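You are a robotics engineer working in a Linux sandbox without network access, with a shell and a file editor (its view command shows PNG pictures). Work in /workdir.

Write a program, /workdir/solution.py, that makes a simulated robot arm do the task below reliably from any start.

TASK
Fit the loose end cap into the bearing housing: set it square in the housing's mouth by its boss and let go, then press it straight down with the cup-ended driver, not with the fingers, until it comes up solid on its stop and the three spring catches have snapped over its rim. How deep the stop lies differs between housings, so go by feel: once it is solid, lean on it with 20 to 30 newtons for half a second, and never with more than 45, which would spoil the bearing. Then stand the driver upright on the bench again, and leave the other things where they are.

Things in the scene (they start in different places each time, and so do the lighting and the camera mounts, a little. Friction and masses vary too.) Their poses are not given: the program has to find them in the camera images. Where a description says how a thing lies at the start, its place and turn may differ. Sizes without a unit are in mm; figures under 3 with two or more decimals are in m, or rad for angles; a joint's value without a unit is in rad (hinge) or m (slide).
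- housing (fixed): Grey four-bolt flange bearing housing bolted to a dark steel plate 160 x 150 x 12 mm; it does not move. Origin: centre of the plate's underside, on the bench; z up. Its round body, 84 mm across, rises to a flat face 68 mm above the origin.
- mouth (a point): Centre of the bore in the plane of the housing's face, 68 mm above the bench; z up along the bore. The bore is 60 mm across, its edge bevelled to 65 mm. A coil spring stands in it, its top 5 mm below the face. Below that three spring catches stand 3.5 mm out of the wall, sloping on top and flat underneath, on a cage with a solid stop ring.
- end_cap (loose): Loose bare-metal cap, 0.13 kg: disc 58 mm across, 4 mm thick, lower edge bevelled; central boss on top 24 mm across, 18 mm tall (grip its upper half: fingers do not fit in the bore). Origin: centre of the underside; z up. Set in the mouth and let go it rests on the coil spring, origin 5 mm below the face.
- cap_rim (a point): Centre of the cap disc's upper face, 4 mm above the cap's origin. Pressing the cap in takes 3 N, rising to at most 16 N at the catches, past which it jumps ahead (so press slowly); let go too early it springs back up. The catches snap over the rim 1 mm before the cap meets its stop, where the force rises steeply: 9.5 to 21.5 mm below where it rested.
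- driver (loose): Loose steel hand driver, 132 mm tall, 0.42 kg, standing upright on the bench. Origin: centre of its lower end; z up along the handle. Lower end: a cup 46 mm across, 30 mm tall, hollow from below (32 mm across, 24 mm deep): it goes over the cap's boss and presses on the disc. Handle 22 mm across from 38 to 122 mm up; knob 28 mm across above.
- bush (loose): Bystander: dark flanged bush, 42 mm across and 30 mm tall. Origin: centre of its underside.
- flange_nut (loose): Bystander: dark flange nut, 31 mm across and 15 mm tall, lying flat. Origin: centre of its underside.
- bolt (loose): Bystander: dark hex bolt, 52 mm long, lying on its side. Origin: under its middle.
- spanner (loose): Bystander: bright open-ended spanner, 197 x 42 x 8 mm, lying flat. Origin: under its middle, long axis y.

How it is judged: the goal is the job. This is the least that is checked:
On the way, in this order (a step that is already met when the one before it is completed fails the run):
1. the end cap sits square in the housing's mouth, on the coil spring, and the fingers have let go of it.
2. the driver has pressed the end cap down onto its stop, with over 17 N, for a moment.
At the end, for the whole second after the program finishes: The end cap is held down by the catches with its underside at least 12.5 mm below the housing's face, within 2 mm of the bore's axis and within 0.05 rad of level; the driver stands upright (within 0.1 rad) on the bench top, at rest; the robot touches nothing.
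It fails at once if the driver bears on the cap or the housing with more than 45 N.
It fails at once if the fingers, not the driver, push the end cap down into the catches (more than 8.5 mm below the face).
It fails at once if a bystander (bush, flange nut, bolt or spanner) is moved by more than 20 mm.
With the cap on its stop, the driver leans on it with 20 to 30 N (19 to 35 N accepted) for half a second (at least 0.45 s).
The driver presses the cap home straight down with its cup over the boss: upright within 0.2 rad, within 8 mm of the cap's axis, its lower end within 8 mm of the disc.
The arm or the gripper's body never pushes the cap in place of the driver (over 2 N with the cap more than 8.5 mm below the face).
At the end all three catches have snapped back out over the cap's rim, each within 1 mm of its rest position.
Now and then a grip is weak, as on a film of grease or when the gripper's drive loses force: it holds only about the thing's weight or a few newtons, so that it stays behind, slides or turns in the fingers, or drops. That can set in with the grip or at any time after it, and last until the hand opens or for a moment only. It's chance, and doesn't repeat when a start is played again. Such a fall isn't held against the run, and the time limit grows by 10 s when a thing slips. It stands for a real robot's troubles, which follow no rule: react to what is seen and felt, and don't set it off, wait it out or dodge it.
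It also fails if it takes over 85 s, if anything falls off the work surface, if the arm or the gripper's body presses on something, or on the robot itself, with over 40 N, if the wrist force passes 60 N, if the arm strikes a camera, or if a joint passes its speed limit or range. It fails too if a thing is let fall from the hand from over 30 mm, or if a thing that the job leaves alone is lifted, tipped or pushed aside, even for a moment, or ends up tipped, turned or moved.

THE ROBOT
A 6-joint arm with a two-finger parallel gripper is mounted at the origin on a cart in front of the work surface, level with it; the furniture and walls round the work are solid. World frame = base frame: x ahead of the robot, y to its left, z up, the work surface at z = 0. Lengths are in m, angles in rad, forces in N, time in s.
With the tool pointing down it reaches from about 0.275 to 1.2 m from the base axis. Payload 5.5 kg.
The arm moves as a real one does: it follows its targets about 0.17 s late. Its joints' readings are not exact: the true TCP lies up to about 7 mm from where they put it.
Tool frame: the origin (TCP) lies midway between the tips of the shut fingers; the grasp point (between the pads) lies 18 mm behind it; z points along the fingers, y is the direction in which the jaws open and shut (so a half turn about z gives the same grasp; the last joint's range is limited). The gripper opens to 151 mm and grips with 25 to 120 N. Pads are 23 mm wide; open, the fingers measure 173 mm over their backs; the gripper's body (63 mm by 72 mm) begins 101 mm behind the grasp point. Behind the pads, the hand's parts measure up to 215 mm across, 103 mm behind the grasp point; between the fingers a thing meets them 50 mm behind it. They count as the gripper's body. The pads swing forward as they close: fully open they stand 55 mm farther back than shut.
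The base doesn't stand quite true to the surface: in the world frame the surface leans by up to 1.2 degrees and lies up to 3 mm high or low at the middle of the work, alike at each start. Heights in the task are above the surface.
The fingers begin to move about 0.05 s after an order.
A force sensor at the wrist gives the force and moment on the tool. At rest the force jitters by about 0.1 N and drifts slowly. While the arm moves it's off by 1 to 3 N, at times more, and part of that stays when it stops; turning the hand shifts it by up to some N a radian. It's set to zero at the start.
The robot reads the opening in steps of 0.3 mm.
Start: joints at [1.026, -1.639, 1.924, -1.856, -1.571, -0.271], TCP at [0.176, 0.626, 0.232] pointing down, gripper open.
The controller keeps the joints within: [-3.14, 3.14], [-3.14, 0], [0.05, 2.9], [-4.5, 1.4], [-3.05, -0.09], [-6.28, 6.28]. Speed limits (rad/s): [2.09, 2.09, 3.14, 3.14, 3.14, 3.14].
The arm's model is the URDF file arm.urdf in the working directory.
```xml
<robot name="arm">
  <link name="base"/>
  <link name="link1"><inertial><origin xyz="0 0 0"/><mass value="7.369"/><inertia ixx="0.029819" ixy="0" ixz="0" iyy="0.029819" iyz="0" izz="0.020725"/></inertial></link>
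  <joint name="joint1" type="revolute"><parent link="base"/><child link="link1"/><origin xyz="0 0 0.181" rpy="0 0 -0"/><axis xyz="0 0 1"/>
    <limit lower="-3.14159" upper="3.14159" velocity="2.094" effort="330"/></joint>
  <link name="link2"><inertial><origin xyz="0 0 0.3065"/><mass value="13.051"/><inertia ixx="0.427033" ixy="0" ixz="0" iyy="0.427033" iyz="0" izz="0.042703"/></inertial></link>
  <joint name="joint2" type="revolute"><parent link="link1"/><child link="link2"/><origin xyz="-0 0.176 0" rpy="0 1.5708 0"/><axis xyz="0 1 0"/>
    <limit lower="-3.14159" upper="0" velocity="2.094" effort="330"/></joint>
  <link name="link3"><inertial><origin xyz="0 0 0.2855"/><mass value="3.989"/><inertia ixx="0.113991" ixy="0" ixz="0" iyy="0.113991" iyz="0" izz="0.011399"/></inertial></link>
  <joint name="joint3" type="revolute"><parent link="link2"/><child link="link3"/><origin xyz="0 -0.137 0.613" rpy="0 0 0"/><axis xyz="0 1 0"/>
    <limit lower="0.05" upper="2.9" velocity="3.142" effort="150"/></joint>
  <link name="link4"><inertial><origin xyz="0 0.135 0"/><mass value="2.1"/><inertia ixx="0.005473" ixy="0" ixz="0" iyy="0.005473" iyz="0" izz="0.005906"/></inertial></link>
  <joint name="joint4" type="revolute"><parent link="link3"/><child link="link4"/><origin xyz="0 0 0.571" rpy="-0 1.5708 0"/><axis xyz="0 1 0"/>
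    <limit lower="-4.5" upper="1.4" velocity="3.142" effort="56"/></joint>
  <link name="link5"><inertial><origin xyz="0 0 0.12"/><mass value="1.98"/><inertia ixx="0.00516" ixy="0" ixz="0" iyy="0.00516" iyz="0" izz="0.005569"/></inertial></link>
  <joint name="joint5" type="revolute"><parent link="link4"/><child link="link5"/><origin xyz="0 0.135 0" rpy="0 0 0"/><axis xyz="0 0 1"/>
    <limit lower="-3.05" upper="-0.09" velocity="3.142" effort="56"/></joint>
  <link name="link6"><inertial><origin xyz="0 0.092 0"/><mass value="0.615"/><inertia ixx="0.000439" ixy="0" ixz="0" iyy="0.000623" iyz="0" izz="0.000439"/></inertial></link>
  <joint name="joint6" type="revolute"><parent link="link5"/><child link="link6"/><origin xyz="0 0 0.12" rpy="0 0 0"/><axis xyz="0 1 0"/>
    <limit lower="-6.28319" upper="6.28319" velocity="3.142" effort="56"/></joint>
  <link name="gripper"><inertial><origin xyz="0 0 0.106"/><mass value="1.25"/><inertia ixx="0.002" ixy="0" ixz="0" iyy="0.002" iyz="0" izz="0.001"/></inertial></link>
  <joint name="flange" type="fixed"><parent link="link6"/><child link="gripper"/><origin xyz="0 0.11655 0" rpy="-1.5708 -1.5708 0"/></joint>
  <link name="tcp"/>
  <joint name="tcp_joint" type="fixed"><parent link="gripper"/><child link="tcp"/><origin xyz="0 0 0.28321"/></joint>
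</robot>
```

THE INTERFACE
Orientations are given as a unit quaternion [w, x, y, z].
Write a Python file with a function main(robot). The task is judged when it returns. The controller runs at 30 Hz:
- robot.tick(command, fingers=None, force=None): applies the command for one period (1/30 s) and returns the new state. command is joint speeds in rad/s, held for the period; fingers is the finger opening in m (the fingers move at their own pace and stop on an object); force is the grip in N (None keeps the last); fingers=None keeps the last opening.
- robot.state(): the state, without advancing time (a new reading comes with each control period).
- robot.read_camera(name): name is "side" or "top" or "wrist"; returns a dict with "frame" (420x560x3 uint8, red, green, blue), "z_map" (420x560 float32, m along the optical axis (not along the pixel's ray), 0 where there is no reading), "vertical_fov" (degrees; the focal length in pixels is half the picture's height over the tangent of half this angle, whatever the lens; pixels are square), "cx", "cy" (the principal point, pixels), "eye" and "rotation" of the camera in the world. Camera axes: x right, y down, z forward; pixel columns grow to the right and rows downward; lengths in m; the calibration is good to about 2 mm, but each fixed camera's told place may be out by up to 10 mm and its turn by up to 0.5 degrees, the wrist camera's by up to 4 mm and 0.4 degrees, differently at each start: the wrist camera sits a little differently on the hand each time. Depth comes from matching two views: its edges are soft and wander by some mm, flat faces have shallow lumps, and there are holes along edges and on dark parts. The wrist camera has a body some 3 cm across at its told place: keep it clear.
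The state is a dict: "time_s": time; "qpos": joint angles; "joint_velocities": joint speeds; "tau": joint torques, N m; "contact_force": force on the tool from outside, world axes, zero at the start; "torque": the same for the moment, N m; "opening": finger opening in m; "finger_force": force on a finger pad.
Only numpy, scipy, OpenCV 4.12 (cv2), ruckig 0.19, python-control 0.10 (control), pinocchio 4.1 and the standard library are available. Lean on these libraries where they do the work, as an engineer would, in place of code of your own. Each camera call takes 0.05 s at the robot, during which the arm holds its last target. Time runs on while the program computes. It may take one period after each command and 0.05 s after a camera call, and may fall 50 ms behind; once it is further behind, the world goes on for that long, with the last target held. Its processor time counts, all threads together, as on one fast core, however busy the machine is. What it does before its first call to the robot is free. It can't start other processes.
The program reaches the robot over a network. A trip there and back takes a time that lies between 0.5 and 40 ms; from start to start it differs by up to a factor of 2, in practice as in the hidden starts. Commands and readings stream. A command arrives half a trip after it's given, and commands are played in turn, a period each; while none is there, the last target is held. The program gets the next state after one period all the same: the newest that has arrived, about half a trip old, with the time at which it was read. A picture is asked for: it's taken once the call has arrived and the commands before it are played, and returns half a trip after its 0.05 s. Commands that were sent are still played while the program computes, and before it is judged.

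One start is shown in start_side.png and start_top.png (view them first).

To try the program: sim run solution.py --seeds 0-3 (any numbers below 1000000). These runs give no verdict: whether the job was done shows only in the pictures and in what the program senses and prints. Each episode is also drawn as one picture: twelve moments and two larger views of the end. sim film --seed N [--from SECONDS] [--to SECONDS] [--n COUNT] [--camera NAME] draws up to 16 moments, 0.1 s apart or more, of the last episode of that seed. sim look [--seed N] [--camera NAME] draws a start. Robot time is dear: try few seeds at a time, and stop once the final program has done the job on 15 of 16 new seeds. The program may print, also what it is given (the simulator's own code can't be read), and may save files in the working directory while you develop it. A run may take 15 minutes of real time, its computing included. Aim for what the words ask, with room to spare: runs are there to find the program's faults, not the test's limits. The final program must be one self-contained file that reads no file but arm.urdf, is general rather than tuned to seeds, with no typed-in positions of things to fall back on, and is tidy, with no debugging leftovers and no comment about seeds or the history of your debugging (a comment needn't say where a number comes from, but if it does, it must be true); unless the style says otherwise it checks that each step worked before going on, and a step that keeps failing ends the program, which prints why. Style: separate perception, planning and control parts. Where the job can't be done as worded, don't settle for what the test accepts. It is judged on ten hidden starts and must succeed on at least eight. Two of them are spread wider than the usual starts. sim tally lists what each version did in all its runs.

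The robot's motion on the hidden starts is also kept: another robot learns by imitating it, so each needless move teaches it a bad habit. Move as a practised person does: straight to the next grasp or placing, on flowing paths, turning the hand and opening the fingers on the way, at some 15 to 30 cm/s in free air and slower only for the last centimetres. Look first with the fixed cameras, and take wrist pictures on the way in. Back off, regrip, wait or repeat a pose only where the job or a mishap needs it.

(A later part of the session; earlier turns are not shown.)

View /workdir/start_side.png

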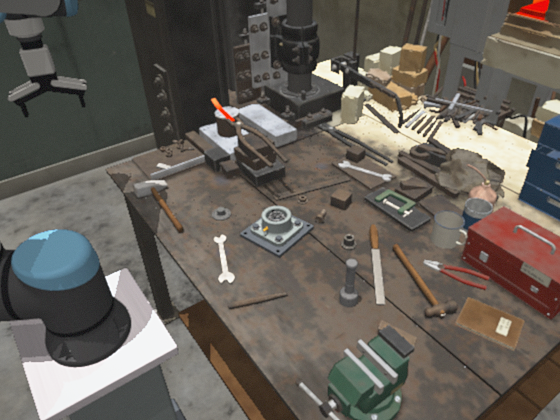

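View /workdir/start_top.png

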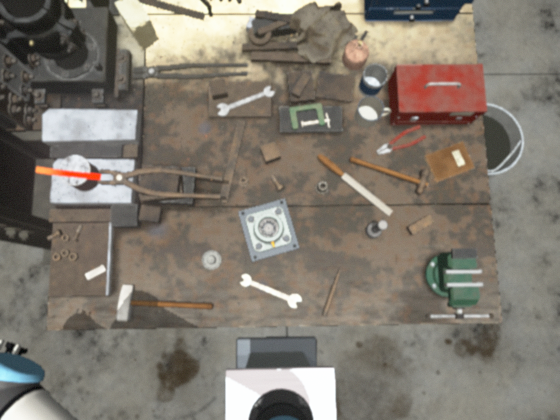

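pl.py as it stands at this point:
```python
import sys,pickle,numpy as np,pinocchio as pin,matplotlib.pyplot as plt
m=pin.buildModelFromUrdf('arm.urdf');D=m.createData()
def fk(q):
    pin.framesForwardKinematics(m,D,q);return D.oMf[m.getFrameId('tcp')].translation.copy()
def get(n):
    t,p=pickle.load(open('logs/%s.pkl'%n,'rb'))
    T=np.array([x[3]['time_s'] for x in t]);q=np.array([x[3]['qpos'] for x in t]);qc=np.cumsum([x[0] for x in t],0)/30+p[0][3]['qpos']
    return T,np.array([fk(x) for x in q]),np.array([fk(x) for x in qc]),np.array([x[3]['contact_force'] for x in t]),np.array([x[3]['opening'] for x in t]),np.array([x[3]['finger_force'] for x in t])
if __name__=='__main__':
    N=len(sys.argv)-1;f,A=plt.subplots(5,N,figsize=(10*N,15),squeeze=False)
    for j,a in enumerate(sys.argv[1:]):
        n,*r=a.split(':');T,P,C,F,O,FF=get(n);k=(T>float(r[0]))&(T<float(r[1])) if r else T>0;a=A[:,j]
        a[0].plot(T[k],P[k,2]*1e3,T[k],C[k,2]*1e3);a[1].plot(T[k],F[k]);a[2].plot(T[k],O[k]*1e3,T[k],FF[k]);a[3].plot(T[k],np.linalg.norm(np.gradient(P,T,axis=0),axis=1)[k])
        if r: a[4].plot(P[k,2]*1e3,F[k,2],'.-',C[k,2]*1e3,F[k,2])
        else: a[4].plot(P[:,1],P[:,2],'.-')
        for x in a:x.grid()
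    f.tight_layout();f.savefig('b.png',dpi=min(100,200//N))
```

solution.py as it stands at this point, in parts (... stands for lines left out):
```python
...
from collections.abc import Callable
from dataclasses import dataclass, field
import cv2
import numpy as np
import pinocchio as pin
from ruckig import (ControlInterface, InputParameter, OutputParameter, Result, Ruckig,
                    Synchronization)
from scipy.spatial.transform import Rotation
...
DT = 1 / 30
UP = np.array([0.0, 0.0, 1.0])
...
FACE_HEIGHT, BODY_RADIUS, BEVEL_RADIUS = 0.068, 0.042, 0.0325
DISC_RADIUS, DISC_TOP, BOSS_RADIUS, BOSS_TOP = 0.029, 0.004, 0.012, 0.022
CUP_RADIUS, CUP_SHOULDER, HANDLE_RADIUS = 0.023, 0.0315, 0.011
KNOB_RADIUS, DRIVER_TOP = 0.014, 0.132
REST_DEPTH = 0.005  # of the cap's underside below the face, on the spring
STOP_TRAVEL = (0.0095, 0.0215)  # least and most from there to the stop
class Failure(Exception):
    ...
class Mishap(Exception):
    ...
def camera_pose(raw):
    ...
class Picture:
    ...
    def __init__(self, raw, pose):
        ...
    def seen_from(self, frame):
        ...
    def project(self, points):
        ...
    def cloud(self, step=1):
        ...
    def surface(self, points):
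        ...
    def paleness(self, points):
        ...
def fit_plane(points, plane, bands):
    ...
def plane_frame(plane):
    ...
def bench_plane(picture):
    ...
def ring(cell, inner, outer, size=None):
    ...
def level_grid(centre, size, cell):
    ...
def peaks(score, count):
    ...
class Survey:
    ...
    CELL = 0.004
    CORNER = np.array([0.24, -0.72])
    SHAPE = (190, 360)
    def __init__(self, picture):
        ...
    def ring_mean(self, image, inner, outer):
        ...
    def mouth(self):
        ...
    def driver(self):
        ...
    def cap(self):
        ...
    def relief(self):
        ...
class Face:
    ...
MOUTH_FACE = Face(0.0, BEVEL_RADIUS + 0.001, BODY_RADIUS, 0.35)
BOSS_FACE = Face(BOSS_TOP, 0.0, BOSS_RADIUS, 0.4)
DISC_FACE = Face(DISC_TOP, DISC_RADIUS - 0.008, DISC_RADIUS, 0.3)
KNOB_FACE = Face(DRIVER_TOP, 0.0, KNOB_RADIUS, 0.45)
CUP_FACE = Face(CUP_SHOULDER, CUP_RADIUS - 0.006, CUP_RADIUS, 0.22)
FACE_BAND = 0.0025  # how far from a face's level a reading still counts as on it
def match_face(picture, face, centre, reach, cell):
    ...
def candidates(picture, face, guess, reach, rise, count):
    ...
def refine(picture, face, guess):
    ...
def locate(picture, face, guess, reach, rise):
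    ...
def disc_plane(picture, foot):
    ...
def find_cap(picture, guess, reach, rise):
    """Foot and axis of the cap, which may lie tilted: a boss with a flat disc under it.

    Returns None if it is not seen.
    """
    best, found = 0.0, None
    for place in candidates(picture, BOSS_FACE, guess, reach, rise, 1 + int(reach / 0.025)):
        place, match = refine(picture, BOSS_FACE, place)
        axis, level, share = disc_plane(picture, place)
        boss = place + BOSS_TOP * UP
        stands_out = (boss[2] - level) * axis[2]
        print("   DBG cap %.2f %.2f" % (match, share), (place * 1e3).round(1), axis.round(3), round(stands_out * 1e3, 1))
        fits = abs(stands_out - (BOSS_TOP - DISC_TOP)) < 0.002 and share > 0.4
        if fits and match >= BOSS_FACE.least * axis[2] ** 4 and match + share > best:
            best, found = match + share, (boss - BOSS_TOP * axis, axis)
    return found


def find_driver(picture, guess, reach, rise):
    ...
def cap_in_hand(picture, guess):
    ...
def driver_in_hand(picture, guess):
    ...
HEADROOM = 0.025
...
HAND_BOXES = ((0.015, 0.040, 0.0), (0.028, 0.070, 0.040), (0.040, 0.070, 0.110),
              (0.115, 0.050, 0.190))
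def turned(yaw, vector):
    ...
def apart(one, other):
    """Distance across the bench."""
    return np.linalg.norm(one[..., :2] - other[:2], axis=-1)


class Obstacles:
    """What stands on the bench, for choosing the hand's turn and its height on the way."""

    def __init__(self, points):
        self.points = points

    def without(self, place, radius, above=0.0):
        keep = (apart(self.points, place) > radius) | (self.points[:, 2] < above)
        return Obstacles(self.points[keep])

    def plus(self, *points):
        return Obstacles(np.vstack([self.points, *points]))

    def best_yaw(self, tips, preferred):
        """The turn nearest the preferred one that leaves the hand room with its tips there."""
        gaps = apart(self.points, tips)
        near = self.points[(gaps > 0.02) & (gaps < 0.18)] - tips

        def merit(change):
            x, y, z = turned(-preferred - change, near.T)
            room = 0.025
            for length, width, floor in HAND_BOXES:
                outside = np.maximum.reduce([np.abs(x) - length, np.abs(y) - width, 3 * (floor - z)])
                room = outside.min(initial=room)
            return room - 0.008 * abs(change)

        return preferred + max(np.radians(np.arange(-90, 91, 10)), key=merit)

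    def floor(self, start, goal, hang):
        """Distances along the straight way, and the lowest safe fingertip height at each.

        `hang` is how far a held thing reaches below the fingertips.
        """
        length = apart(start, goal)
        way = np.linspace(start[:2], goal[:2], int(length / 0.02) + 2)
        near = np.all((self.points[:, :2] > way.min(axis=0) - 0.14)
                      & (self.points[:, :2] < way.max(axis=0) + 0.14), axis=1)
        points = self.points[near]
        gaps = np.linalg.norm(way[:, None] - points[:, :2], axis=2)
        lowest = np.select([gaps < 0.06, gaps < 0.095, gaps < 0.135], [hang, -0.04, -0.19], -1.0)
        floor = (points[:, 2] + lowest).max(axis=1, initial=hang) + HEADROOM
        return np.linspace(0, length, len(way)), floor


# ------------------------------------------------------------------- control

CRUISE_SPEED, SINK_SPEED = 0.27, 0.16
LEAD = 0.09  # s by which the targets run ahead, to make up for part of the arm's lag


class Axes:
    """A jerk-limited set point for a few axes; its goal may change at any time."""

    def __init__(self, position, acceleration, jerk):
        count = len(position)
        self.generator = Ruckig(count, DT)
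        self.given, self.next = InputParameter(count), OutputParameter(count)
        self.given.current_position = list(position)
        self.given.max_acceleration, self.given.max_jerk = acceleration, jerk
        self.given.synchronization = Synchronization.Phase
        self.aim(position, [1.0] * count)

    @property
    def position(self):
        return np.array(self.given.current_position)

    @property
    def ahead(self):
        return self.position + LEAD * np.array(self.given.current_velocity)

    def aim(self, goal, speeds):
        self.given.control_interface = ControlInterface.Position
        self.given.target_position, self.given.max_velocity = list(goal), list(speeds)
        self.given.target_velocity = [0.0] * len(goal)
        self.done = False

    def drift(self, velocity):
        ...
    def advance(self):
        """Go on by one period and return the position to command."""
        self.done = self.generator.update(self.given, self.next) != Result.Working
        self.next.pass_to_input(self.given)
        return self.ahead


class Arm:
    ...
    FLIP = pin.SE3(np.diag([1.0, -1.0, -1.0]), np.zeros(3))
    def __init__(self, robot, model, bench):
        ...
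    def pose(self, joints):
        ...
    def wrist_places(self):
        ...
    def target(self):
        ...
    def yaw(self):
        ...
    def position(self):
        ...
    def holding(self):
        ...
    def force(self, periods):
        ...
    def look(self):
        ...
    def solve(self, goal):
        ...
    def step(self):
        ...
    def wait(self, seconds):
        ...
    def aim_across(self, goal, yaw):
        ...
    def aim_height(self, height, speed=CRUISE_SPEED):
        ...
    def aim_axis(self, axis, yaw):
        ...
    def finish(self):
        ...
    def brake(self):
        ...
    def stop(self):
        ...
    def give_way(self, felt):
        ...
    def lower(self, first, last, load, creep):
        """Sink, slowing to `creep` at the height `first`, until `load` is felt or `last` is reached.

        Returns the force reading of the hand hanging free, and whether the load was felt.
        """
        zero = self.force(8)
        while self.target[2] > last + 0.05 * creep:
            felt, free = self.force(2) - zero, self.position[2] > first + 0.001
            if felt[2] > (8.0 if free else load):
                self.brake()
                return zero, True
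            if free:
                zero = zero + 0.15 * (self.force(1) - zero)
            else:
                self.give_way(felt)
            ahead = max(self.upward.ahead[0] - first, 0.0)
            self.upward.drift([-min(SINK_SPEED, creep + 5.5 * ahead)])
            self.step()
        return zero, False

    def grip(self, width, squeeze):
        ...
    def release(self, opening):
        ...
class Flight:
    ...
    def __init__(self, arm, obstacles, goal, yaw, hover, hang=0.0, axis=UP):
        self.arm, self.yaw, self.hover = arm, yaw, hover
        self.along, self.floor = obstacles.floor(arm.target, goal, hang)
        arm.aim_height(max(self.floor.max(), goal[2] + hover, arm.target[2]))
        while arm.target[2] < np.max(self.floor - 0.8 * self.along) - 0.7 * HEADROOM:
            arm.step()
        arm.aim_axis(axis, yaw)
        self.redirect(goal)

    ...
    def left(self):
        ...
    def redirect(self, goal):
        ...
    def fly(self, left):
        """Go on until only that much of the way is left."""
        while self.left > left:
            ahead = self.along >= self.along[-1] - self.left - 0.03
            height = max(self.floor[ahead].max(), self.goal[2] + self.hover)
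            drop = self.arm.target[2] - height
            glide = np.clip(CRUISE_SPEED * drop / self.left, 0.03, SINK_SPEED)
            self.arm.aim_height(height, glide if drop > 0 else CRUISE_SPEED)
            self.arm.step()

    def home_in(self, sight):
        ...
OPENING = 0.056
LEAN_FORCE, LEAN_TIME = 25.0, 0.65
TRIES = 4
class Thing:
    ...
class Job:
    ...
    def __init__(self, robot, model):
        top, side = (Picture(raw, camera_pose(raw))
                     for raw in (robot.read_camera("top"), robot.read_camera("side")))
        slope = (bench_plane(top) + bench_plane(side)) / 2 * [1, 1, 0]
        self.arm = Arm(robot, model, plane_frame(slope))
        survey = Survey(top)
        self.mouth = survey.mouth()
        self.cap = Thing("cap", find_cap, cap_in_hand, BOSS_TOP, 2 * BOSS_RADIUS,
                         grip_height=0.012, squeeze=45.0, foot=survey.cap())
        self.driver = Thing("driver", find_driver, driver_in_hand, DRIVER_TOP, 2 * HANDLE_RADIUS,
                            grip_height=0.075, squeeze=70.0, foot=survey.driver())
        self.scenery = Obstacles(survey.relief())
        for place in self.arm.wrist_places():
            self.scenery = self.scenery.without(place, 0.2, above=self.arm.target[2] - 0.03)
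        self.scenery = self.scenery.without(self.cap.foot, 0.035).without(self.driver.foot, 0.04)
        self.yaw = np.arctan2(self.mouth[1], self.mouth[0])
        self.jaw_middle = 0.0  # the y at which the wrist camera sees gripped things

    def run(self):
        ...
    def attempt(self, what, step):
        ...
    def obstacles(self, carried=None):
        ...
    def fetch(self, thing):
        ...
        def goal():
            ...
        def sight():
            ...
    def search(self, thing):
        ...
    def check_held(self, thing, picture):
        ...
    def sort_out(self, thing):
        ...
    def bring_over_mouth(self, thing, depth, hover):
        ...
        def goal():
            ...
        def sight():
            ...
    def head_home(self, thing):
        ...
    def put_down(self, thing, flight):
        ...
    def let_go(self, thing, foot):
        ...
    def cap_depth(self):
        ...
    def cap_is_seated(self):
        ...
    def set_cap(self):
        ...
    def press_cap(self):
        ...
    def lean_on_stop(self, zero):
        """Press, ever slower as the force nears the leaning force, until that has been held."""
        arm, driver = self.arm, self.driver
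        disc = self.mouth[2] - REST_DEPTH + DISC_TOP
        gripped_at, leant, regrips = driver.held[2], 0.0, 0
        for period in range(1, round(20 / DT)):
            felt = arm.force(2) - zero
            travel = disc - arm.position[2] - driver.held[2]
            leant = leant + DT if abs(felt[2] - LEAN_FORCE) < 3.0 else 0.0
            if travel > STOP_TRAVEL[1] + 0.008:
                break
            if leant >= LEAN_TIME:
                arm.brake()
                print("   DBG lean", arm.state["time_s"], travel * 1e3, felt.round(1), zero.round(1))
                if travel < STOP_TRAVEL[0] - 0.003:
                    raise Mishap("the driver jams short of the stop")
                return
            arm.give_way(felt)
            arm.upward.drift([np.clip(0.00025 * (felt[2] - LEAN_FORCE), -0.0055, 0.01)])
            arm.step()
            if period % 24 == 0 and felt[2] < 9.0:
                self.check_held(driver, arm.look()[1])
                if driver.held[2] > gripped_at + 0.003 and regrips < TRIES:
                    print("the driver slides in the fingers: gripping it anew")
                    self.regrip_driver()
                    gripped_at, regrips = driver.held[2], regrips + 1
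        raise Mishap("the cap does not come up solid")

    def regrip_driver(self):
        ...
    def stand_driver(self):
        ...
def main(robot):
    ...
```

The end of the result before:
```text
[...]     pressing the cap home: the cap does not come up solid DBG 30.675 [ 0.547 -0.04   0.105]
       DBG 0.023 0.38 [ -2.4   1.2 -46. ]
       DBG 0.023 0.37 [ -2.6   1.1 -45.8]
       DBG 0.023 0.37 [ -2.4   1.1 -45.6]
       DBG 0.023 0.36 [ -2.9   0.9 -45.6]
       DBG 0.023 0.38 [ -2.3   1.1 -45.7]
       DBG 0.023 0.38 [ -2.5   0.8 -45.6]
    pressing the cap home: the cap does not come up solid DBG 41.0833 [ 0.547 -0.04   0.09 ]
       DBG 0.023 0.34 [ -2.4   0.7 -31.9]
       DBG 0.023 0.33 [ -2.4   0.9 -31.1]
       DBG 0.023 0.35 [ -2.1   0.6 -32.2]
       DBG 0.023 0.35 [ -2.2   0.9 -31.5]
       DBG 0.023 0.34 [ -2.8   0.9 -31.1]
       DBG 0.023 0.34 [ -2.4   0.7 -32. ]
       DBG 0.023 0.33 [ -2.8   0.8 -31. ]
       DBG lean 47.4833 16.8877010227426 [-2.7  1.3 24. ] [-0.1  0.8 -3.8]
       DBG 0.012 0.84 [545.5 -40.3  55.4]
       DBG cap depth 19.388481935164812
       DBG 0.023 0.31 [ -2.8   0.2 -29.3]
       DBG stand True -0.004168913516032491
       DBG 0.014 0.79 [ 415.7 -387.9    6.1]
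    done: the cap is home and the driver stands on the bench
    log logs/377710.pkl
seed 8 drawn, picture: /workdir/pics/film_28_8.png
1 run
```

```bash
cd /workdir; python3 - <<'E'
s=open('solution.py').read()
s=s.replace("if period % 24 == 0 and felt[2] < 9.0:","if period % 24 == 0 and not leant:")
s=s.replace("gripped_at, leant, regrips = driver.held[2], 0.0, 0","gripped_at, leant, regrips = min(driver.held[2], -driver.grip_height), 0.0, 0")
open('solution.py','w').write(s)
E
inj(){ (cat solution.py rec.py inj.py; echo "INJ=$2") > dev$1.py; sim run dev$1.py --seeds $1-$1 > out$1.txt; }
inj 4 "(1,1.42,1.7,0.028)" & inj 6 "(1,1.6,1.85,0.028)" & inj 7 "(2,0.9,99,0.0228)" & inj 8 "(2,3.3,99,0.0217)" & wait; for i in 4 6 7 8; do grep -vE "DBG (0\.042|cap 0.[0-2]|held cap)" out$i.txt; done
```

```text
seed 4: ran (31.02 s, 0.33 s of it while the program computed)
  peaks (forces smoothed over 0.04 s; joint_speed as a share of its limit): {'wrist_N': 19.41, 'joint_speed': 0.34}
  printed:
       DBG cap 0.84 0.61 [ 543.4 -268.8    5.3] [-0.005  0.021  1.   ] 17.6
       DBG cap 0.38 0.23 [ 561.3 -263.2  -12.3] [0.004 0.009 1.   ] 4.4
       DBG cap 0.89 0.74 [ 543.3 -270.2    5. ] [-0.001  0.016  1.   ] 18.1
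       DBG grip 5.2583 0.020159999999999997 45.346193835139275 [-1.   0.9  6.5]
       DBG 0.029 0.48 [ -1.1  -0.5 -12.8]
    setting the cap in the mouth: it slipped out of the fingers DBG 6.775 [ 0.555 -0.041  0.124]
       DBG cap 0.75 0.32 [ 477.3 -171.2    4.3] [0.024 0.003 1.   ] 17.4
       DBG cap 0.48 0.32 [577.  -90.6  17.4] [ 0.143 -0.367  0.919] 13.3
       DBG cap 0.47 0.57 [695.8  37.9   5.9] [-0.007  0.012  1.   ] 23.3
       DBG cap 0.51 0.30 [618.2 -13.1  16.2] [0.372 0.131 0.919] 13.0
       DBG cap 0.50 0.23 [467.7 -53.1  -6.8] [-0.052  0.     0.999] 11.0
       DBG cap 0.47 0.26 [530.7  58.   -7.5] [0.042 0.108 0.993] 9.5
       DBG cap 0.45 0.39 [ 588.2 -117.6   -5. ] [ 0.009 -0.01   1.   ] 11.3
       DBG cap 0.46 0.41 [650.   -7.1  -5.8] [-0.027  0.009  1.   ] 12.0
       DBG cap 0.42 0.55 [714.   65.7  -2.5] [0.006 0.016 1.   ] 15.2
       DBG cap 0.79 0.58 [ 476.9 -170.8    4.5] [-0.008  0.011  1.   ] 17.7
       DBG cap 0.52 0.27 [618.3 -12.3  16.2] [0.368 0.097 0.925] 12.7
       DBG cap 0.52 0.36 [469.  -53.9  -6.5] [-0.043  0.006  0.999] 11.5
       DBG cap 0.50 0.36 [ 586.8 -118.9   -4.9] [ 0.    -0.028  1.   ] 11.1
       DBG cap 0.45 0.23 [577.1 -90.7  17.2] [ 0.098 -0.407  0.908] 12.4
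       DBG cap 0.48 0.24 [540.2  30.7  14.7] [-0.178  0.37   0.912] 12.6
       DBG cap 0.47 0.32 [530.1  56.4  -7.3] [-0.008  0.045  0.999] 11.5
       DBG cap 0.47 0.23 [499.9 -47.2  15.8] [-0.412 -0.132  0.902] 11.4
       DBG cap 0.41 0.17 [647.7  -8.5  -5.5] [-0.037  0.007  0.999] 12.0
       DBG cap 0.89 0.67 [ 476.  -171.1    4. ] [-0.008  0.02   1.   ] 17.4
       DBG cap 0.88 0.76 [ 475.5 -171.7    3.7] [-0.005  0.008  1.   ] 18.1
       DBG grip 10.575 0.020159999999999997 44.998386427760124 [-1.3  1.4  7.8]
       DBG 0.029 0.47 [ -1.2  -0.  -12.8]
       DBG 0.029 0.50 [ -1.8  -0.3 -12.6]
       DBG seat 0.41213057057988556 [-0.  -0.   0.2]
       DBG cap 0.86 0.70 [558.7 -30.4  66.5] [-0.008  0.013  1.   ] 17.9
       DBG 0.014 0.73 [527.8 316.5   1.4]
       DBG 0.014 0.75 [528.1 317.6   2.3]
       DBG grip 16.325 0.019039999999999998 69.45954984595545 [-1.1  0.1  7. ]
       DBG 0.023 0.38 [ -1.5   0.6 -75.2]
       DBG 0.023 0.39 [ -0.6   0.4 -75.6]
       DBG 0.023 0.39 [ -2.1   0.7 -75.6]
       DBG 0.023 0.43 [ -2.1   0.1 -75.1]
       DBG 0.023 0.42 [ -1.9   0.1 -73.3]
       DBG 0.023 0.40 [ -1.9  -0.1 -72.7]
       DBG 0.023 0.41 [ -2.   -0.3 -70.9]
    the driver slides in the fingers: gripping it anew
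       DBG grip 23.825 0.019039999999999998 69.75976666343797 [-0.1  0.8  0.5]
       DBG 0.023 0.41 [ -1.4   0.5 -74.2]
       DBG lean 25.1083 13.126906948270525 [-3.   1.9 23.5] [ 0.  -0.1 -4.5]
       DBG 0.012 0.86 [559.6 -30.9  56. ]
       DBG cap depth 15.982343030092792
       DBG 0.023 0.40 [ -1.2   0.2 -73.8]
       DBG stand True -0.1887735811816893
       DBG 0.014 0.75 [528.4 317.7   1.9]
    done: the cap is home and the driver stands on the bench
    log logs/403281.pkl
seed 4 drawn, picture: /workdir/pics/film_30_4.png
1 run
seed 6: ran (26.06 s, 0.19 s of it while the program computed)
  peaks (forces smoothed over 0.04 s; joint_speed as a share of its limit): {'wrist_N': 20.32, 'joint_speed': 0.28}
  printed:
       DBG cap 0.82 0.71 [407.2 266.5   4.8] [-0.006 -0.004  1.   ] 18.1
       DBG cap 0.38 0.25 [410.6 285.6 -13.2] [0.005 0.008 1.   ] 4.4
       DBG cap 0.86 0.73 [407.4 265.7   4.1] [-0.011 -0.005  1.   ] 17.8
       DBG grip 3.2583 0.019319999999999997 44.926988035440445 [-1.  -0.8  7.8]
       DBG 0.029 0.50 [ -2.3  -0.7 -12.5]
    setting the cap in the mouth: it slipped out of the fingers DBG 4.95 [0.494 0.009 0.125]
       DBG cap 0.84 0.64 [488.9 157.2   3.1] [0.002 0.007 1.   ] 18.0
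       DBG cap 0.52 0.32 [549.1  31.9  16.5] [0.32  0.232 0.919] 13.1
       DBG cap 0.53 0.30 [535.3 -55.8  16.2] [ 0.186 -0.327  0.927] 12.8
       DBG cap 0.30 0.00 [498.   -4.9  22.7] [0. 0. 1.] 18.0
       DBG cap 0.44 0.45 [576.3  46.4  -6.1] [ 0.008 -0.003  1.   ] 12.1
       DBG cap 0.42 0.39 [557.2 -78.3  -5.8] [0.009 0.    1.   ] 11.7
       DBG cap 0.39 0.26 [542.9 -37.4   8.3] [0.047 0.01  0.999] 13.1
       DBG cap 0.37 0.21 [514.3 -56.9   8.2] [-0.039 -0.109  0.993] 11.2
       DBG cap 0.36 0.07 [463.9  -5.1  49.6] [-0.066 -0.054  0.996] 18.1
       DBG cap 0.78 0.65 [489.2 157.3   3.2] [ 0.001 -0.006  1.   ] 17.8
       DBG cap 0.87 0.75 [489.8 159.3   3.7] [0.003 0.007 1.   ] 18.0
       DBG grip 7.7 0.019319999999999997 44.99770537018776 [-1.  -0.5  7.3]
       DBG 0.029 0.51 [ -1.4  -1.3 -12.3]
       DBG 0.029 0.52 [ -1.4  -0.9 -12.4]
       DBG seat 0.68910073826213 [0.1 0.3 0.3]
       DBG cap 0.87 0.73 [499.6  -5.   66.7] [0.004 0.007 1.   ] 17.6
       DBG 0.014 0.76 [ 492.6 -365.6    5. ]
       DBG 0.014 0.72 [ 492.7 -366.5    4.7]
       DBG grip 13.3917 0.019039999999999998 69.45728675175062 [-0.9 -0.1  6.6]
       DBG 0.023 0.40 [ -2.3   0.  -75.6]
       DBG 0.023 0.41 [ -2.6  -1.1 -75.8]
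       DBG 0.023 0.44 [ -2.2  -0.9 -75.7]
       DBG 0.023 0.43 [ -2.7  -0.9 -75.5]
       DBG 0.023 0.45 [ -2.1  -0.8 -75.4]
       DBG 0.023 0.43 [ -2.5  -0.8 -75.7]
       DBG lean 20.075 14.7628084247 [-3.3  1.1 23.9] [ 0.2 -0.1 -3.7]
       DBG 0.012 0.83 [499.9  -6.2  53. ]
       DBG cap depth 18.776460231022245
       DBG 0.023 0.42 [ -2.1  -0.9 -75.7]
       DBG stand True -0.06338477789959163
       DBG 0.014 0.77 [ 495.3 -366.     4.3]
    done: the cap is home and the driver stands on the bench
    log logs/384928.pkl
seed 6 drawn, picture: /workdir/pics/film_29_6.png
1 run
seed 7: ran (28.57 s, 0.07 s of it while the program computed)
  peaks (forces smoothed over 0.04 s; joint_speed as a share of its limit): {'wrist_N': 20.88, 'joint_speed': 0.43}
  printed:
       DBG cap 0.47 0.46 [ 410.1 -326.6    4.1] [0.012 0.033 0.999] 17.7
       DBG cap 0.39 0.20 [ 417.7 -309.9  -14.4] [0.003 0.003 1.   ] 4.5
       DBG cap 0.84 0.74 [ 409.7 -327.6    3.6] [0.003 0.015 1.   ] 17.8
       DBG grip 5.4583 0.0196 45.26852443814278 [-0.1  0.4  6.1]
       DBG 0.029 0.50 [ -0.8   0.7 -12.7]
       DBG 0.029 0.53 [ -0.8   1.1 -12.7]
       DBG seat 0.5073556388270617 [-0.1 -0.4  0.4]
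       DBG cap 0.85 0.79 [604.1 -51.9  65.6] [0.    0.012 1.   ] 17.9
       DBG 0.014 0.73 [458.8 386.3   1.3]
       DBG 0.014 0.70 [459.7 385.5   2.6]
       DBG grip 12.35 0.019039999999999998 69.48290219077535 [-1.  -0.4  5.6]
       DBG 0.023 0.44 [ -0.5   2.8 -83.3]
       DBG 0.023 0.43 [  0.8   2.5 -83.2]
       DBG 0.023 0.49 [  0.4   2.4 -83.3]
       DBG 0.023 0.45 [  0.4   2.5 -83.2]
       DBG 0.023 0.46 [ -0.2   0.3 -78.9]
    the driver slides in the fingers: gripping it anew
       DBG grip 18.675 0.019039999999999998 69.78192925455005 [-0.  -0.4  0.3]
       DBG 0.023 0.45 [ -0.3   0.5 -74.1]
       DBG 0.023 0.43 [ -0.5   0.7 -74.4]
       DBG 0.023 0.44 [ -0.3   0.5 -74.2]
       DBG 0.023 0.42 [ -1.1   0.5 -73.9]
       DBG lean 22.0167 15.998033574949055 [-2.6  1.6 24. ] [ 0.2 -0.5 -3.3]
       DBG 0.012 0.77 [604.1 -52.1  51.6]
       DBG cap depth 19.26255124590528
       DBG 0.023 0.40 [ -0.8  -0.2 -74. ]
       DBG stand True -0.06182587449317378
       DBG 0.014 0.75 [459.3 388.4   2.3]
    done: the cap is home and the driver stands on the bench
    log logs/400582.pkl
seed 7 drawn, picture: /workdir/pics/film_31_7.png
1 run
seed 8: ran (24.46 s, 0.07 s of it while the program computed)
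  peaks (forces smoothed over 0.04 s; joint_speed as a share of its limit): {'wrist_N': 20.86, 'joint_speed': 0.25}
  printed:
       DBG cap 0.86 0.69 [453.1 312.5   7.9] [-0.007  0.001  1.   ] 17.8
       DBG cap 0.38 0.18 [472.9 313.6  -9.7] [0.005 0.002 1.   ] 4.4
       DBG cap 0.85 0.75 [453.9 312.5   6.5] [-0.008  0.001  1.   ] 17.6
       DBG grip 3.125 0.0196 45.182935148477554 [-0.8  0.8  6.6]
       DBG 0.029 0.50 [ -1.8   0.6 -12.4]
       DBG 0.029 0.55 [ -2.5   0.8 -12.3]
       DBG seat 0.30428341076976784 [0.2 0.7 0.1]
       DBG cap 0.90 0.74 [546.  -38.5  69.5] [-0.003  0.01   1.   ] 17.8
       DBG 0.014 0.76 [ 417.4 -385.6    7.4]
       DBG 0.014 0.73 [ 416.2 -386.2    6.3]
       DBG grip 9.5167 0.019039999999999998 69.44397301029954 [0.7 1.6 5.4]
       DBG 0.023 0.42 [ -0.9   0.7 -75.1]
       DBG 0.023 0.45 [ -0.4   0.9 -75.4]
       DBG 0.023 0.45 [ -0.4   1.1 -74.8]
       DBG 0.023 0.45 [ -1.1   1.  -75. ]
       DBG 0.023 0.43 [ -1.1   1.  -74.8]
       DBG 0.023 0.46 [ -1.1   1.  -74.3]
       DBG 0.023 0.44 [ -1.1   0.9 -72.4]
    the driver slides in the fingers: gripping it anew
       DBG grip 17.0167 0.019039999999999998 69.64119835514981 [-0.5  0.9  2.1]
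       DBG 0.023 0.44 [ -0.4   0.3 -73.3]
       DBG lean 18.4667 15.70346375309975 [-2.9  1.1 23.7] [ 0.3  1.1 -3.4]
       DBG 0.012 0.78 [545.6 -40.6  55.4]
       DBG cap depth 19.515847700400887
       DBG 0.023 0.43 [ -0.7   1.  -73. ]
       DBG stand True 0.024088173333283724
       DBG 0.014 0.78 [ 415.9 -387.1    6.1]
    done: the cap is home and the driver stands on the bench
    log logs/377710.pkl
seed 8 drawn, picture: /workdir/pics/film_32_8.png
1 run
```

```bash
cd /workdir; python3 pl.py 403281:17:27 400582:12:24 377710:11:20
```

View /workdir/b.png

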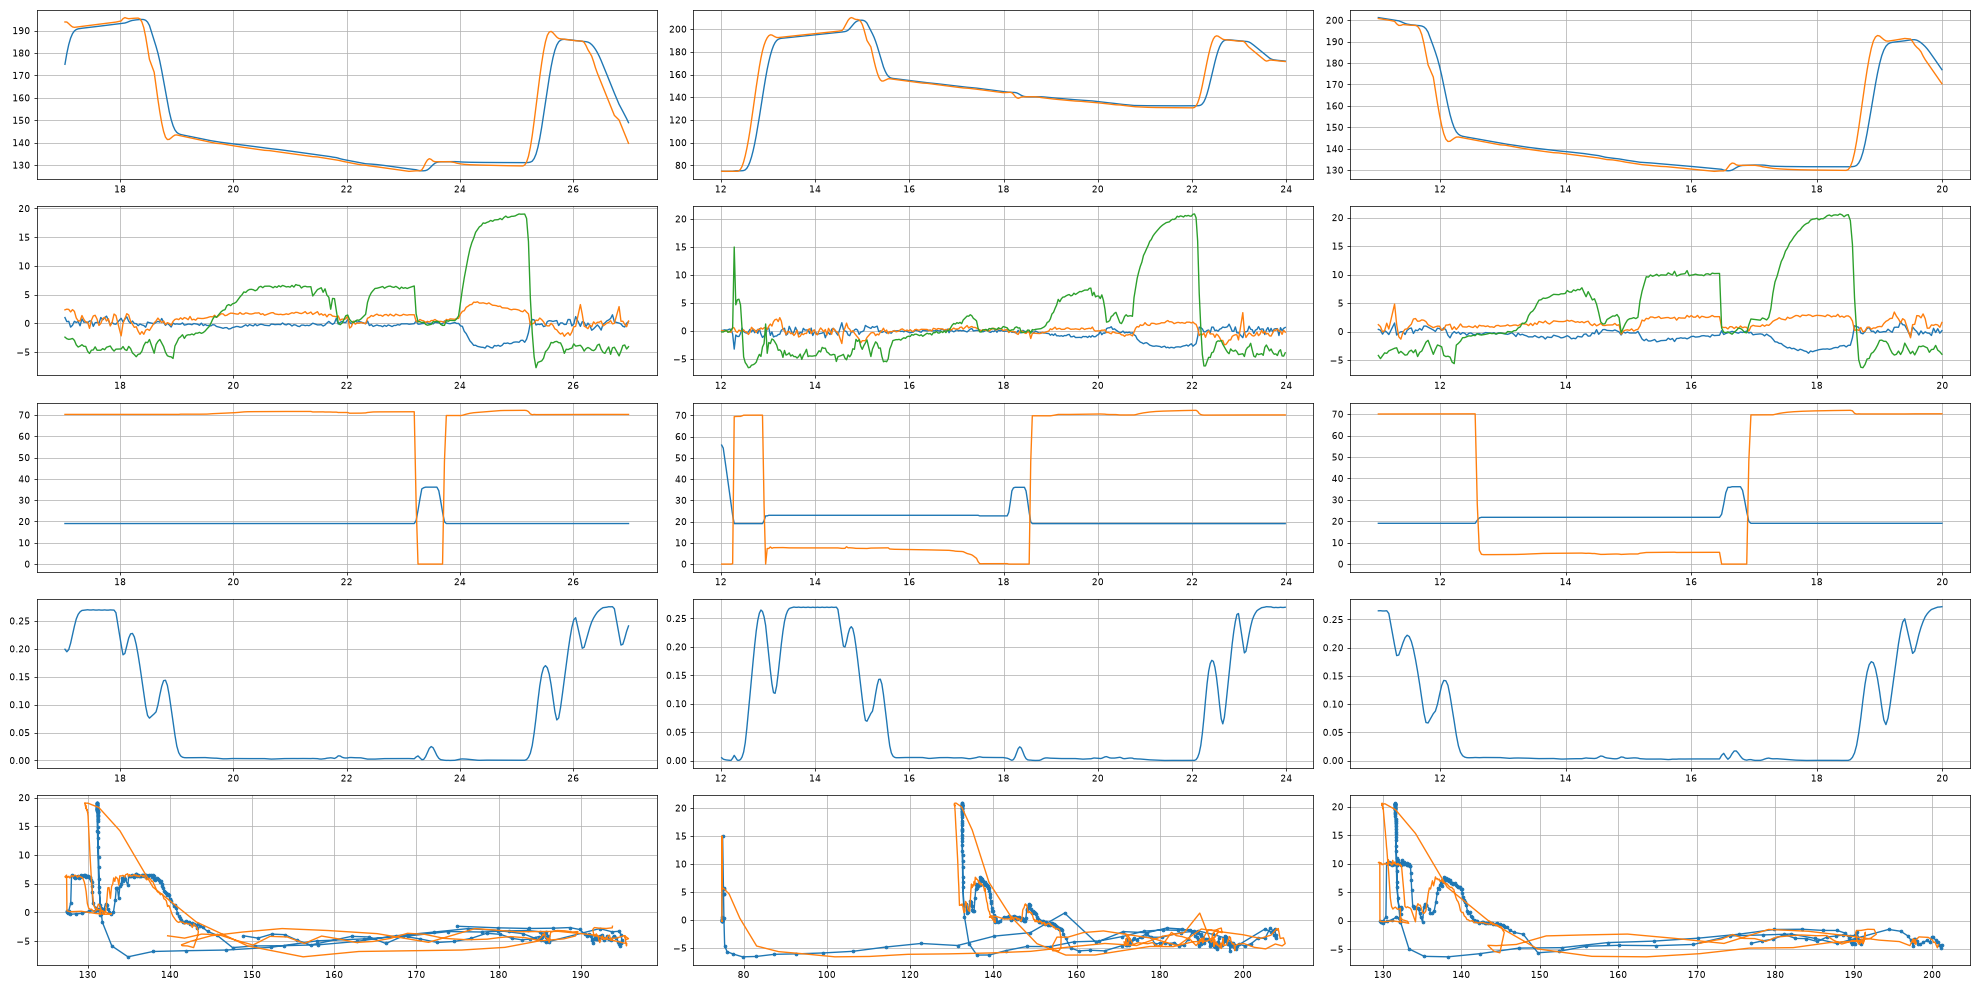

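```bash
cd /workdir; python3 - <<'E'
s=open('solution.py').read()
s=s.replace('''        fits = abs(stands_out - (BOSS_TOP - DISC_TOP)) < 0.002 and share > 0.4
        if fits and match >= BOSS_FACE.least * axis[2] ** 4 and match + share > best:
''','''        fits = abs(stands_out - (BOSS_TOP - DISC_TOP)) < 0.0015 and share > 0.3
        if fits and match >= least * axis[2] ** 4 and match + share > best:
''').replace('''    best, found = 0.0, None
    for place in cand''','''    least = BOSS_FACE.least + 0.8 * reach  # a wider search meets more look-alikes
    best, found = 0.0, None
    for place in cand''')
open('solution.py','w').write(s)
r=open('rec.py').read()
r+='''        w=[round(t[3]['time_s'],1) for a,t in zip(r.ticks,r.ticks[8:]) if a[1]==0 and t[1]==0 and t[3]['finger_force']<.6*t[2] and a[3]['finger_force']>5 ]
        if w: print('WEAK',w[0],w[-1])
'''
open('rec.py','w').write(r)
E
cat solution.py rec.py > dev.py; sim run dev.py --seeds 9-20 > out.txt; grep -vE "DBG (0\.0|cap 0|held cap|grip|seat|stand)|drawn|printed" out.txt | cut -c1-140 | sed 's/peaks.*: {/{/'
```

```text
seed 9: ran (23.23 s, 0.25 s of it while the program computed)
  {'wrist_N': 19.69, 'joint_speed': 0.35}
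    setting the cap in the mouth: it slipped out of the fingers DBG 3.5583 [0.427 0.27  0.033]
       DBG lean 17.775 11.201015099533072 [-3.6  1.1 23.7] [ 0.1  0.1 -4.2]
       DBG cap depth 14.895799298935218
    done: the cap is home and the driver stands on the bench
    log logs/379055.pkl
    WEAK 3.4 3.7
seed 10: ran (26.52 s, 0.26 s of it while the program computed)
  {'wrist_N': 20.27, 'joint_speed': 0.46}
    setting the cap in the mouth: it slipped out of the fingers DBG 5.6083 [ 0.372 -0.287  0.034]
       DBG lean 21.2 18.401045572290887 [-3.6  1.  23.5] [ 0.6 -0.3 -3.3]
       DBG cap depth 21.60534053234322
    done: the cap is home and the driver stands on the bench
    log logs/391831.pkl
    WEAK 5.4 5.8
seed 11: ran (21.43 s, 0.07 s of it while the program computed)
  {'wrist_N': 21.02, 'joint_speed': 0.43}
       DBG lean 15.4083 11.230639887859272 [-2.5  1.3 23.9] [ 0.2  0.8 -3. ]
       DBG cap depth 15.850101752879299
    done: the cap is home and the driver stands on the bench
    log logs/377688.pkl
seed 12: ran (22.02 s, 0.12 s of it while the program computed)
  {'wrist_N': 22.34, 'joint_speed': 0.39}
       DBG lean 17.2917 12.272243144572398 [-3.3  1.2 23.6] [ 0.1 -0.3 -4.5]
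       DBG cap depth 16.23567809678115
    done: the cap is home and the driver stands on the bench
    log logs/381399.pkl
seed 13: ran (24.88 s, 0.15 s of it while the program computed)
  {'wrist_N': 33.9, 'joint_speed': 0.39}
    the driver slides in the fingers: gripping it anew
       DBG lean 20.15 11.174211174403009 [-3.3  1.5 23.7] [ 0.5 -0.1 -4. ]
       DBG cap depth 14.567070464440869
    done: the cap is home and the driver stands on the bench
    log logs/402640.pkl
    WEAK 12.3 16.7
seed 14: ran (20.62 s, 0.07 s of it while the program computed)
  {'wrist_N': 19.75, 'joint_speed': 0.25}
       DBG lean 15.0667 10.035940523895711 [-3.9  0.6 23.5] [-0.   0.7 -4.3]
       DBG cap depth 14.2746396258975
    done: the cap is home and the driver stands on the bench
    log logs/378110.pkl
seed 15: ran (22.18 s, 0.07 s of it while the program computed)
  {'wrist_N': 20.08, 'joint_speed': 0.3}
       DBG lean 16.9583 18.980345281553234 [-3.3  0.7 23.9] [ 0.3  0.1 -3.9]
       DBG cap depth 23.409030686330162
    done: the cap is home and the driver stands on the bench
    log logs/384654.pkl
seed 16: ran (22.91 s, 0.12 s of it while the program computed)
  {'wrist_N': 19.54, 'joint_speed': 0.33}
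       DBG lean 17.4667 17.154513083546206 [-3.2  1.5 23.8] [-0.3 -0.3 -4.5]
       DBG cap depth 19.900548422017128
    done: the cap is home and the driver stands on the bench
    log logs/373436.pkl
seed 17: ran (25.36 s, 0.12 s of it while the program computed)
  {'wrist_N': 19.29, 'joint_speed': 0.27}
       DBG lean 19.05 20.508852726804584 [-3.2  1.6 23.8] [ 0.6  0.3 -4.6]
       DBG cap depth 24.23280876979842
    done: the cap is home and the driver stands on the bench
    log logs/397322.pkl
seed 18: ran (21.32 s, 0.07 s of it while the program computed)
  {'wrist_N': 19.53, 'joint_speed': 0.24}
       DBG lean 15.8917 16.414298382641633 [-3.5  0.9 24. ] [ 0.3  0.3 -4.5]
       DBG cap depth 20.467359229638305
    done: the cap is home and the driver stands on the bench
    log logs/374545.pkl
seed 19: ran (21.92 s, 0.07 s of it while the program computed)
  {'wrist_N': 21.18, 'joint_speed': 0.25}
       DBG lean 16.2 17.3415689495343 [-3.1  0.7 23.9] [ 0.2  0.3 -3.1]
       DBG cap depth 21.709786450123108
    done: the cap is home and the driver stands on the bench
    log logs/385936.pkl
seed 20: ran (20.28 s, 0.07 s of it while the program computed)
  {'wrist_N': 20.42, 'joint_speed': 0.25}
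       DBG lean 14.7917 10.941750111998411 [-3.   0.9 24.1] [ 0.7  0.  -3.6]
       DBG cap depth 14.886959868303524
    done: the cap is home and the driver stands on the bench
    log logs/409050.pkl
12 run
```

```bash
cd /workdir; python3 pl.py 402640:9:22 379055:2.5:9 381399; awk '/^seed 13:/,/WEAK 12/' out.txt | grep -v "cap 0"; awk '/^seed 12:/,/log logs/' out.txt | grep -E "grip|stand|seat"
```

View /workdir/b.png

```text
seed 13: ran (24.88 s, 0.15 s of it while the program computed)
  peaks (forces smoothed over 0.04 s; joint_speed as a share of its limit): {'wrist_N': 33.9, 'joint_speed': 0.39}
  printed:
       DBG grip 5.3333 0.0196 45.0633130967617 [-1.   1.3  7.6]
       DBG 0.029 0.51 [ -1.1  -2.3 -12.6]
       DBG held cap [-0.004  0.015  1.   ] 0.36
       DBG 0.042 0.82 [602.2  26.7  72.6]
       DBG 0.029 0.53 [ -1.2  -2.6 -12.5]
       DBG held cap [-0.005  0.024  1.   ] 0.35
       DBG 0.042 0.55 [602.1  27.3  73.8]
       DBG seat 0.5127845823488658 [-0.2  0.3  0.2]
       DBG 0.014 0.00 [465.7 218.7   0. ]
       DBG 0.014 0.59 [436.  208.7   4.3]
       DBG 0.014 0.74 [435.4 209.8   4.5]
       DBG grip 12.1083 0.019039999999999998 69.23166873929028 [-1.5  1.5  7.9]
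       DBG 0.023 0.42 [ -2.7  -1.4 -80.6]
       DBG 0.042 0.80 [603.2  28.3  75.2]
       DBG 0.023 0.44 [ -1.3  -2.3 -80.7]
       DBG 0.042 0.58 [602.2  27.3  74. ]
       DBG 0.023 0.44 [ -2.7  -2.  -80.1]
       DBG 0.023 0.44 [ -2.6  -2.  -78.4]
       DBG 0.023 0.43 [ -2.9  -2.2 -74.4]
    the driver slides in the fingers: gripping it anew
       DBG grip 17.3 0.019039999999999998 69.64423419576633 [-0.2  1.   1.9]
       DBG 0.023 0.44 [ -3.1  -1.9 -74.5]
       DBG 0.023 0.43 [ -2.8  -2.  -74.4]
       DBG 0.023 0.42 [ -3.8  -1.6 -74.2]
       DBG lean 20.15 11.174211174403009 [-3.3  1.5 23.7] [ 0.5 -0.1 -4. ]
       DBG 0.012 0.86 [603.5  26.9  59.5]
       DBG cap depth 14.567070464440869
       DBG 0.023 0.40 [ -3.5  -1.6 -73.9]
       DBG stand True 0.28014653152463875
       DBG 0.014 0.81 [438.5 209.8   4.5]
    done: the cap is home and the driver stands on the bench
    log logs/402640.pkl
    WEAK 12.3 16.7
       DBG grip 5.3 0.0196 44.97441530227661 [-1.2  1.6  8.3]
       DBG seat 0.30522401956174783 [-0.1  0.1  0.1]
       DBG grip 11.4583 0.019039999999999998 69.30686397215166 [-1.7  0.4  7.4]
       DBG stand True 0.15453339443297076
    done: the cap is home and the driver stands on the bench
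```

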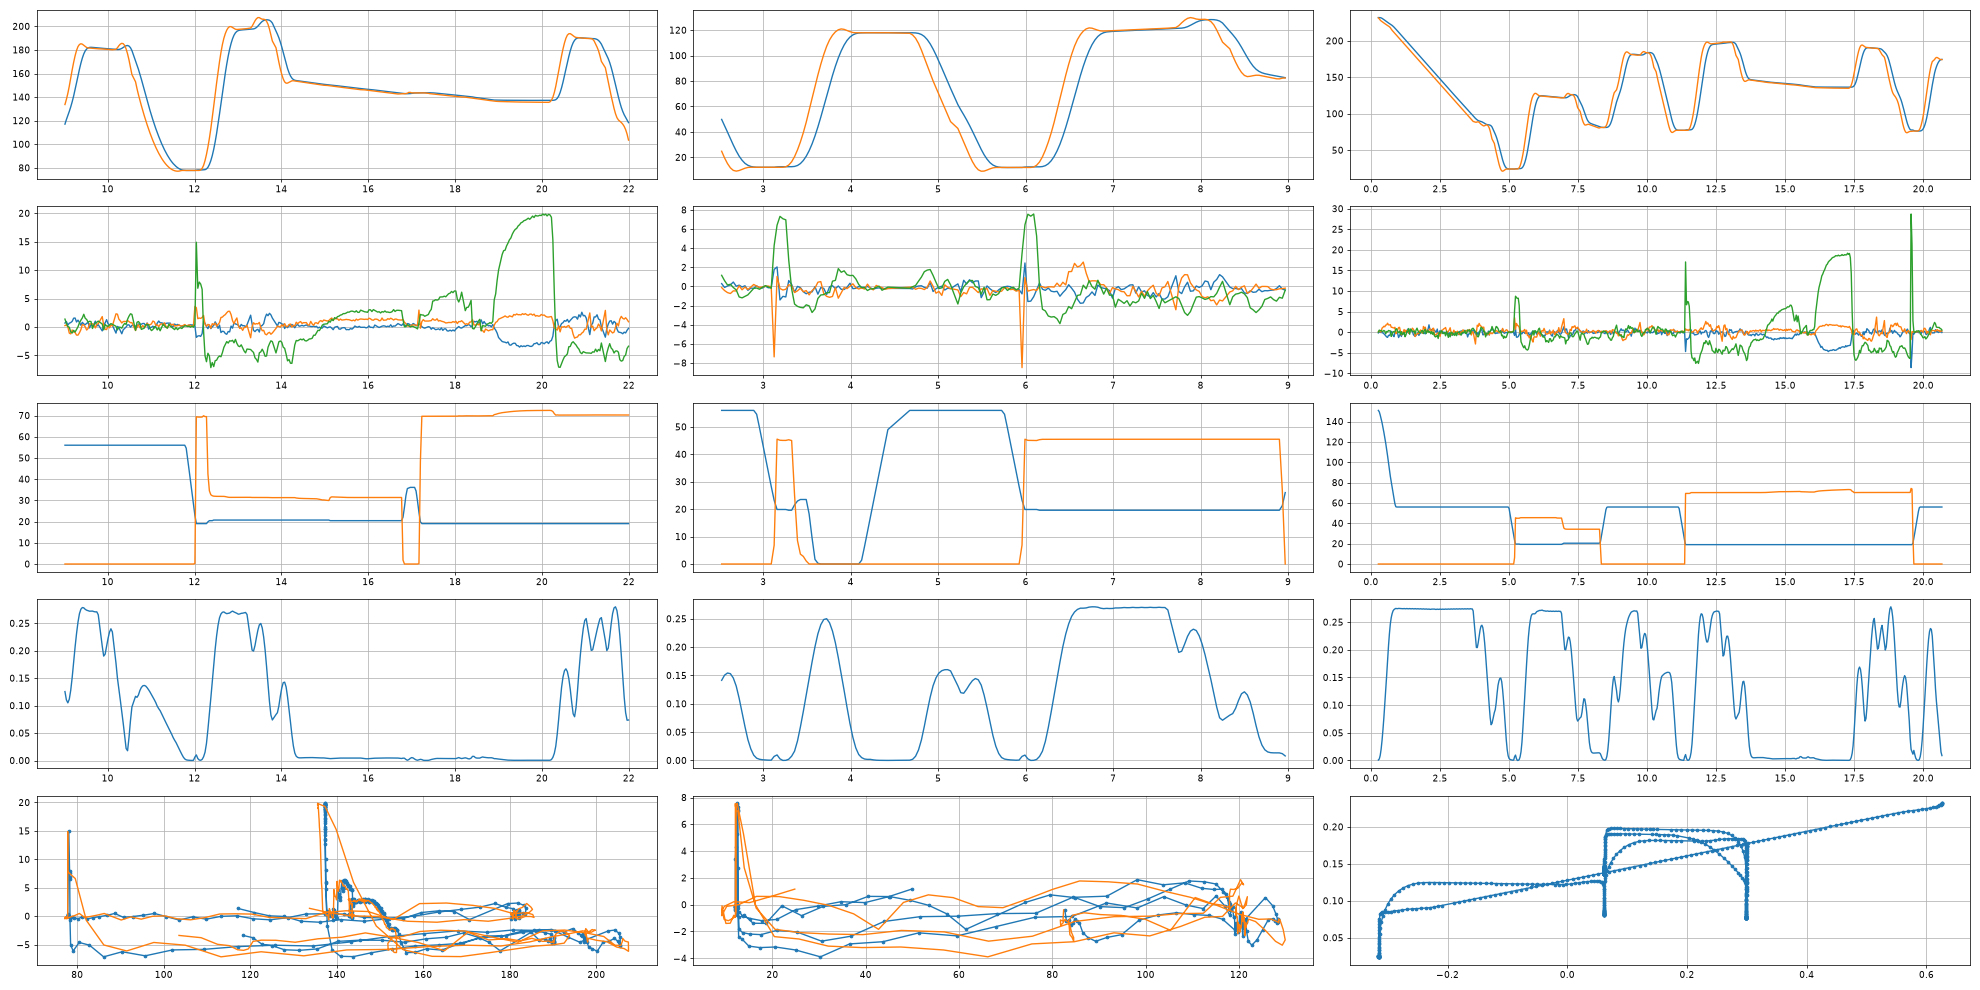

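```bash
cd /workdir; python3 - <<'E'
s=open('solution.py').read()
def rep(a,b):
    global s
    assert s.count(a)==1,a
    s=s.replace(a,b)
rep('''    def aim(self, goal, speeds):
''','''    def aim(self, goal, speeds, final_velocity=0.0):
''')
rep("self.given.target_velocity = [0.0] * len(goal)","self.given.target_velocity = [final_velocity] * len(goal)")
rep('''        zero = self.force(8)
        while self.target[2] > last + 0.05 * creep:
''','''        zero = self.force(8)
        self.upward.aim([first + 0.002], [SINK_SPEED], -creep)
        while self.target[2] > last + 0.05 * creep:
''')
rep('''                zero = zero + 0.15 * (self.force(1) - zero)''','''                zero = zero + 0.1 * (self.force(1) - zero)''')
rep('''            ahead = max(self.upward.ahead[0] - first, 0.0)
            self.upward.drift([-min(SINK_SPEED, creep + 5.5 * ahead)])
''','''            if self.upward.done:
                self.upward.drift([-creep])
''')
rep('''    @property
    def ahead(self):
        return self.position + LEAD * np.array(self.given.current_velocity)

''','')
rep("        return self.ahead\n","        return self.position + LEAD * np.array(self.given.current_velocity)\n")
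rep("        self.along, self.floor = obstacles.floor(arm.target, goal, hang)\n        arm.aim_height(max(self.floor.max(), goal[2] + hover, arm.target[2]))",
    "        self.along, floor = obstacles.floor(arm.target, goal, hang)\n        self.floor = np.maximum(floor, goal[2] + hover)\n        arm.aim_height(max(self.floor.max(), arm.target[2]))")
rep("np.max(self.floor - 0.8 * self.along)","np.max(floor - 0.8 * self.along)")
rep("height = max(self.floor[ahead].max(), self.goal[2] + self.hover)","height = self.floor[ahead].max()")
rep('''        self.yaw = np.arctan2(self.mouth[1], self.mouth[0])
''','''        outward = np.arctan2(self.mouth[1], self.mouth[0])
        self.yaw = self.scenery.without(self.mouth, 0.055).best_yaw(self.mouth, outward)
        self.flight_home = None
''')
open('solution.py','w').write(s)
E
python3 - <<'E'
from solution import *
for z0,v0 in((.035,0),(.03,-.1),(.05,-.16),(.015,-.05)):
    a=Axes([z0],[.9],[7.]);a.given.current_velocity=[v0];a.aim([.003],[.16],-.007);x=y=z0-v0*.07;x=z0-v0*.035+0;out=[];u0=z0+.09*v0
    for k in range(60):
        if a.done:a.drift([-.007])
        u=a.advance()[0]
        for j in range(10):
            x+=(u0+(u-u0)*j/10-x)*DT/10/.09; vy=(x-y)/.041; y+=vy*DT/10
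            if y<.001: out.append((k/30,y,vy))
        u0=u
    print(z0,v0,np.round(out[0],4),np.round([o for o in out if o[1]<0][0],4))
rng=np.random.default_rng(0);err=0;n=0
for trial in range(1500):
    A=Axes([*rng.uniform(.3,.6,2),.3],[.8,.8,4],[5,5,25]);B=Axes([.2],[.9],[7.])
    g=A.position+rng.normal(0,.15,3)*[1,1,rng.integers(2)];h=rng.uniform(.05,.25)
    try:
      for k in range(120):
        if k%rng.integers(15,40)==0 and k<80:
            g=g+rng.normal(0,rng.choice([.01,.001,1e-5]),3)*[1,1,0];w=abs(g[:2]-A.position[:2])+1e-9;sp=.27*w.max()/np.linalg.norm(w);A.aim(g,[sp,sp,1.2])
        if k<60: B.aim([h],[np.clip(.27*(B.position[0]-h)/(np.linalg.norm(g[:2]-A.position[:2])+1e-3),.03,.16)])
        if k==60: B.aim([h-.04],[.16],-.007)
        if k>90: A.drift([*(rng.normal(0,.001,2)*rng.integers(2)),0.]);B.drift([rng.normal(0,.003)])
        A.advance();B.advance();n+=1
    except Exception as e:
        err+=1
        if err<3:print(k,type(e),str(e)[:700])
print(n,err)
E
cat > g2.py <<'E'
import pickle,os
def main(robot):
    c=robot.read_camera('top');os.makedirs('tops',exist_ok=True);pickle.dump(c,open('tops/%d.pkl'%(c['eye'][0]*1e7),'wb'))
E
sim run g2.py --seeds 100-129 | tail -1
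```

```text
0.035 0 [ 0.8333  0.001  -0.007 ] [ 0.9667 -0.     -0.007 ]
0.03 -0.1 [ 0.6667  0.001  -0.007 ] [ 0.8   -0.    -0.007]
0.05 -0.16 [ 0.7333  0.001  -0.007 ] [ 0.9   -0.    -0.007]
0.015 -0.05 [ 0.5667  0.001  -0.007 ] [ 0.7333 -0.     -0.007 ]
180000 0
30 run
```

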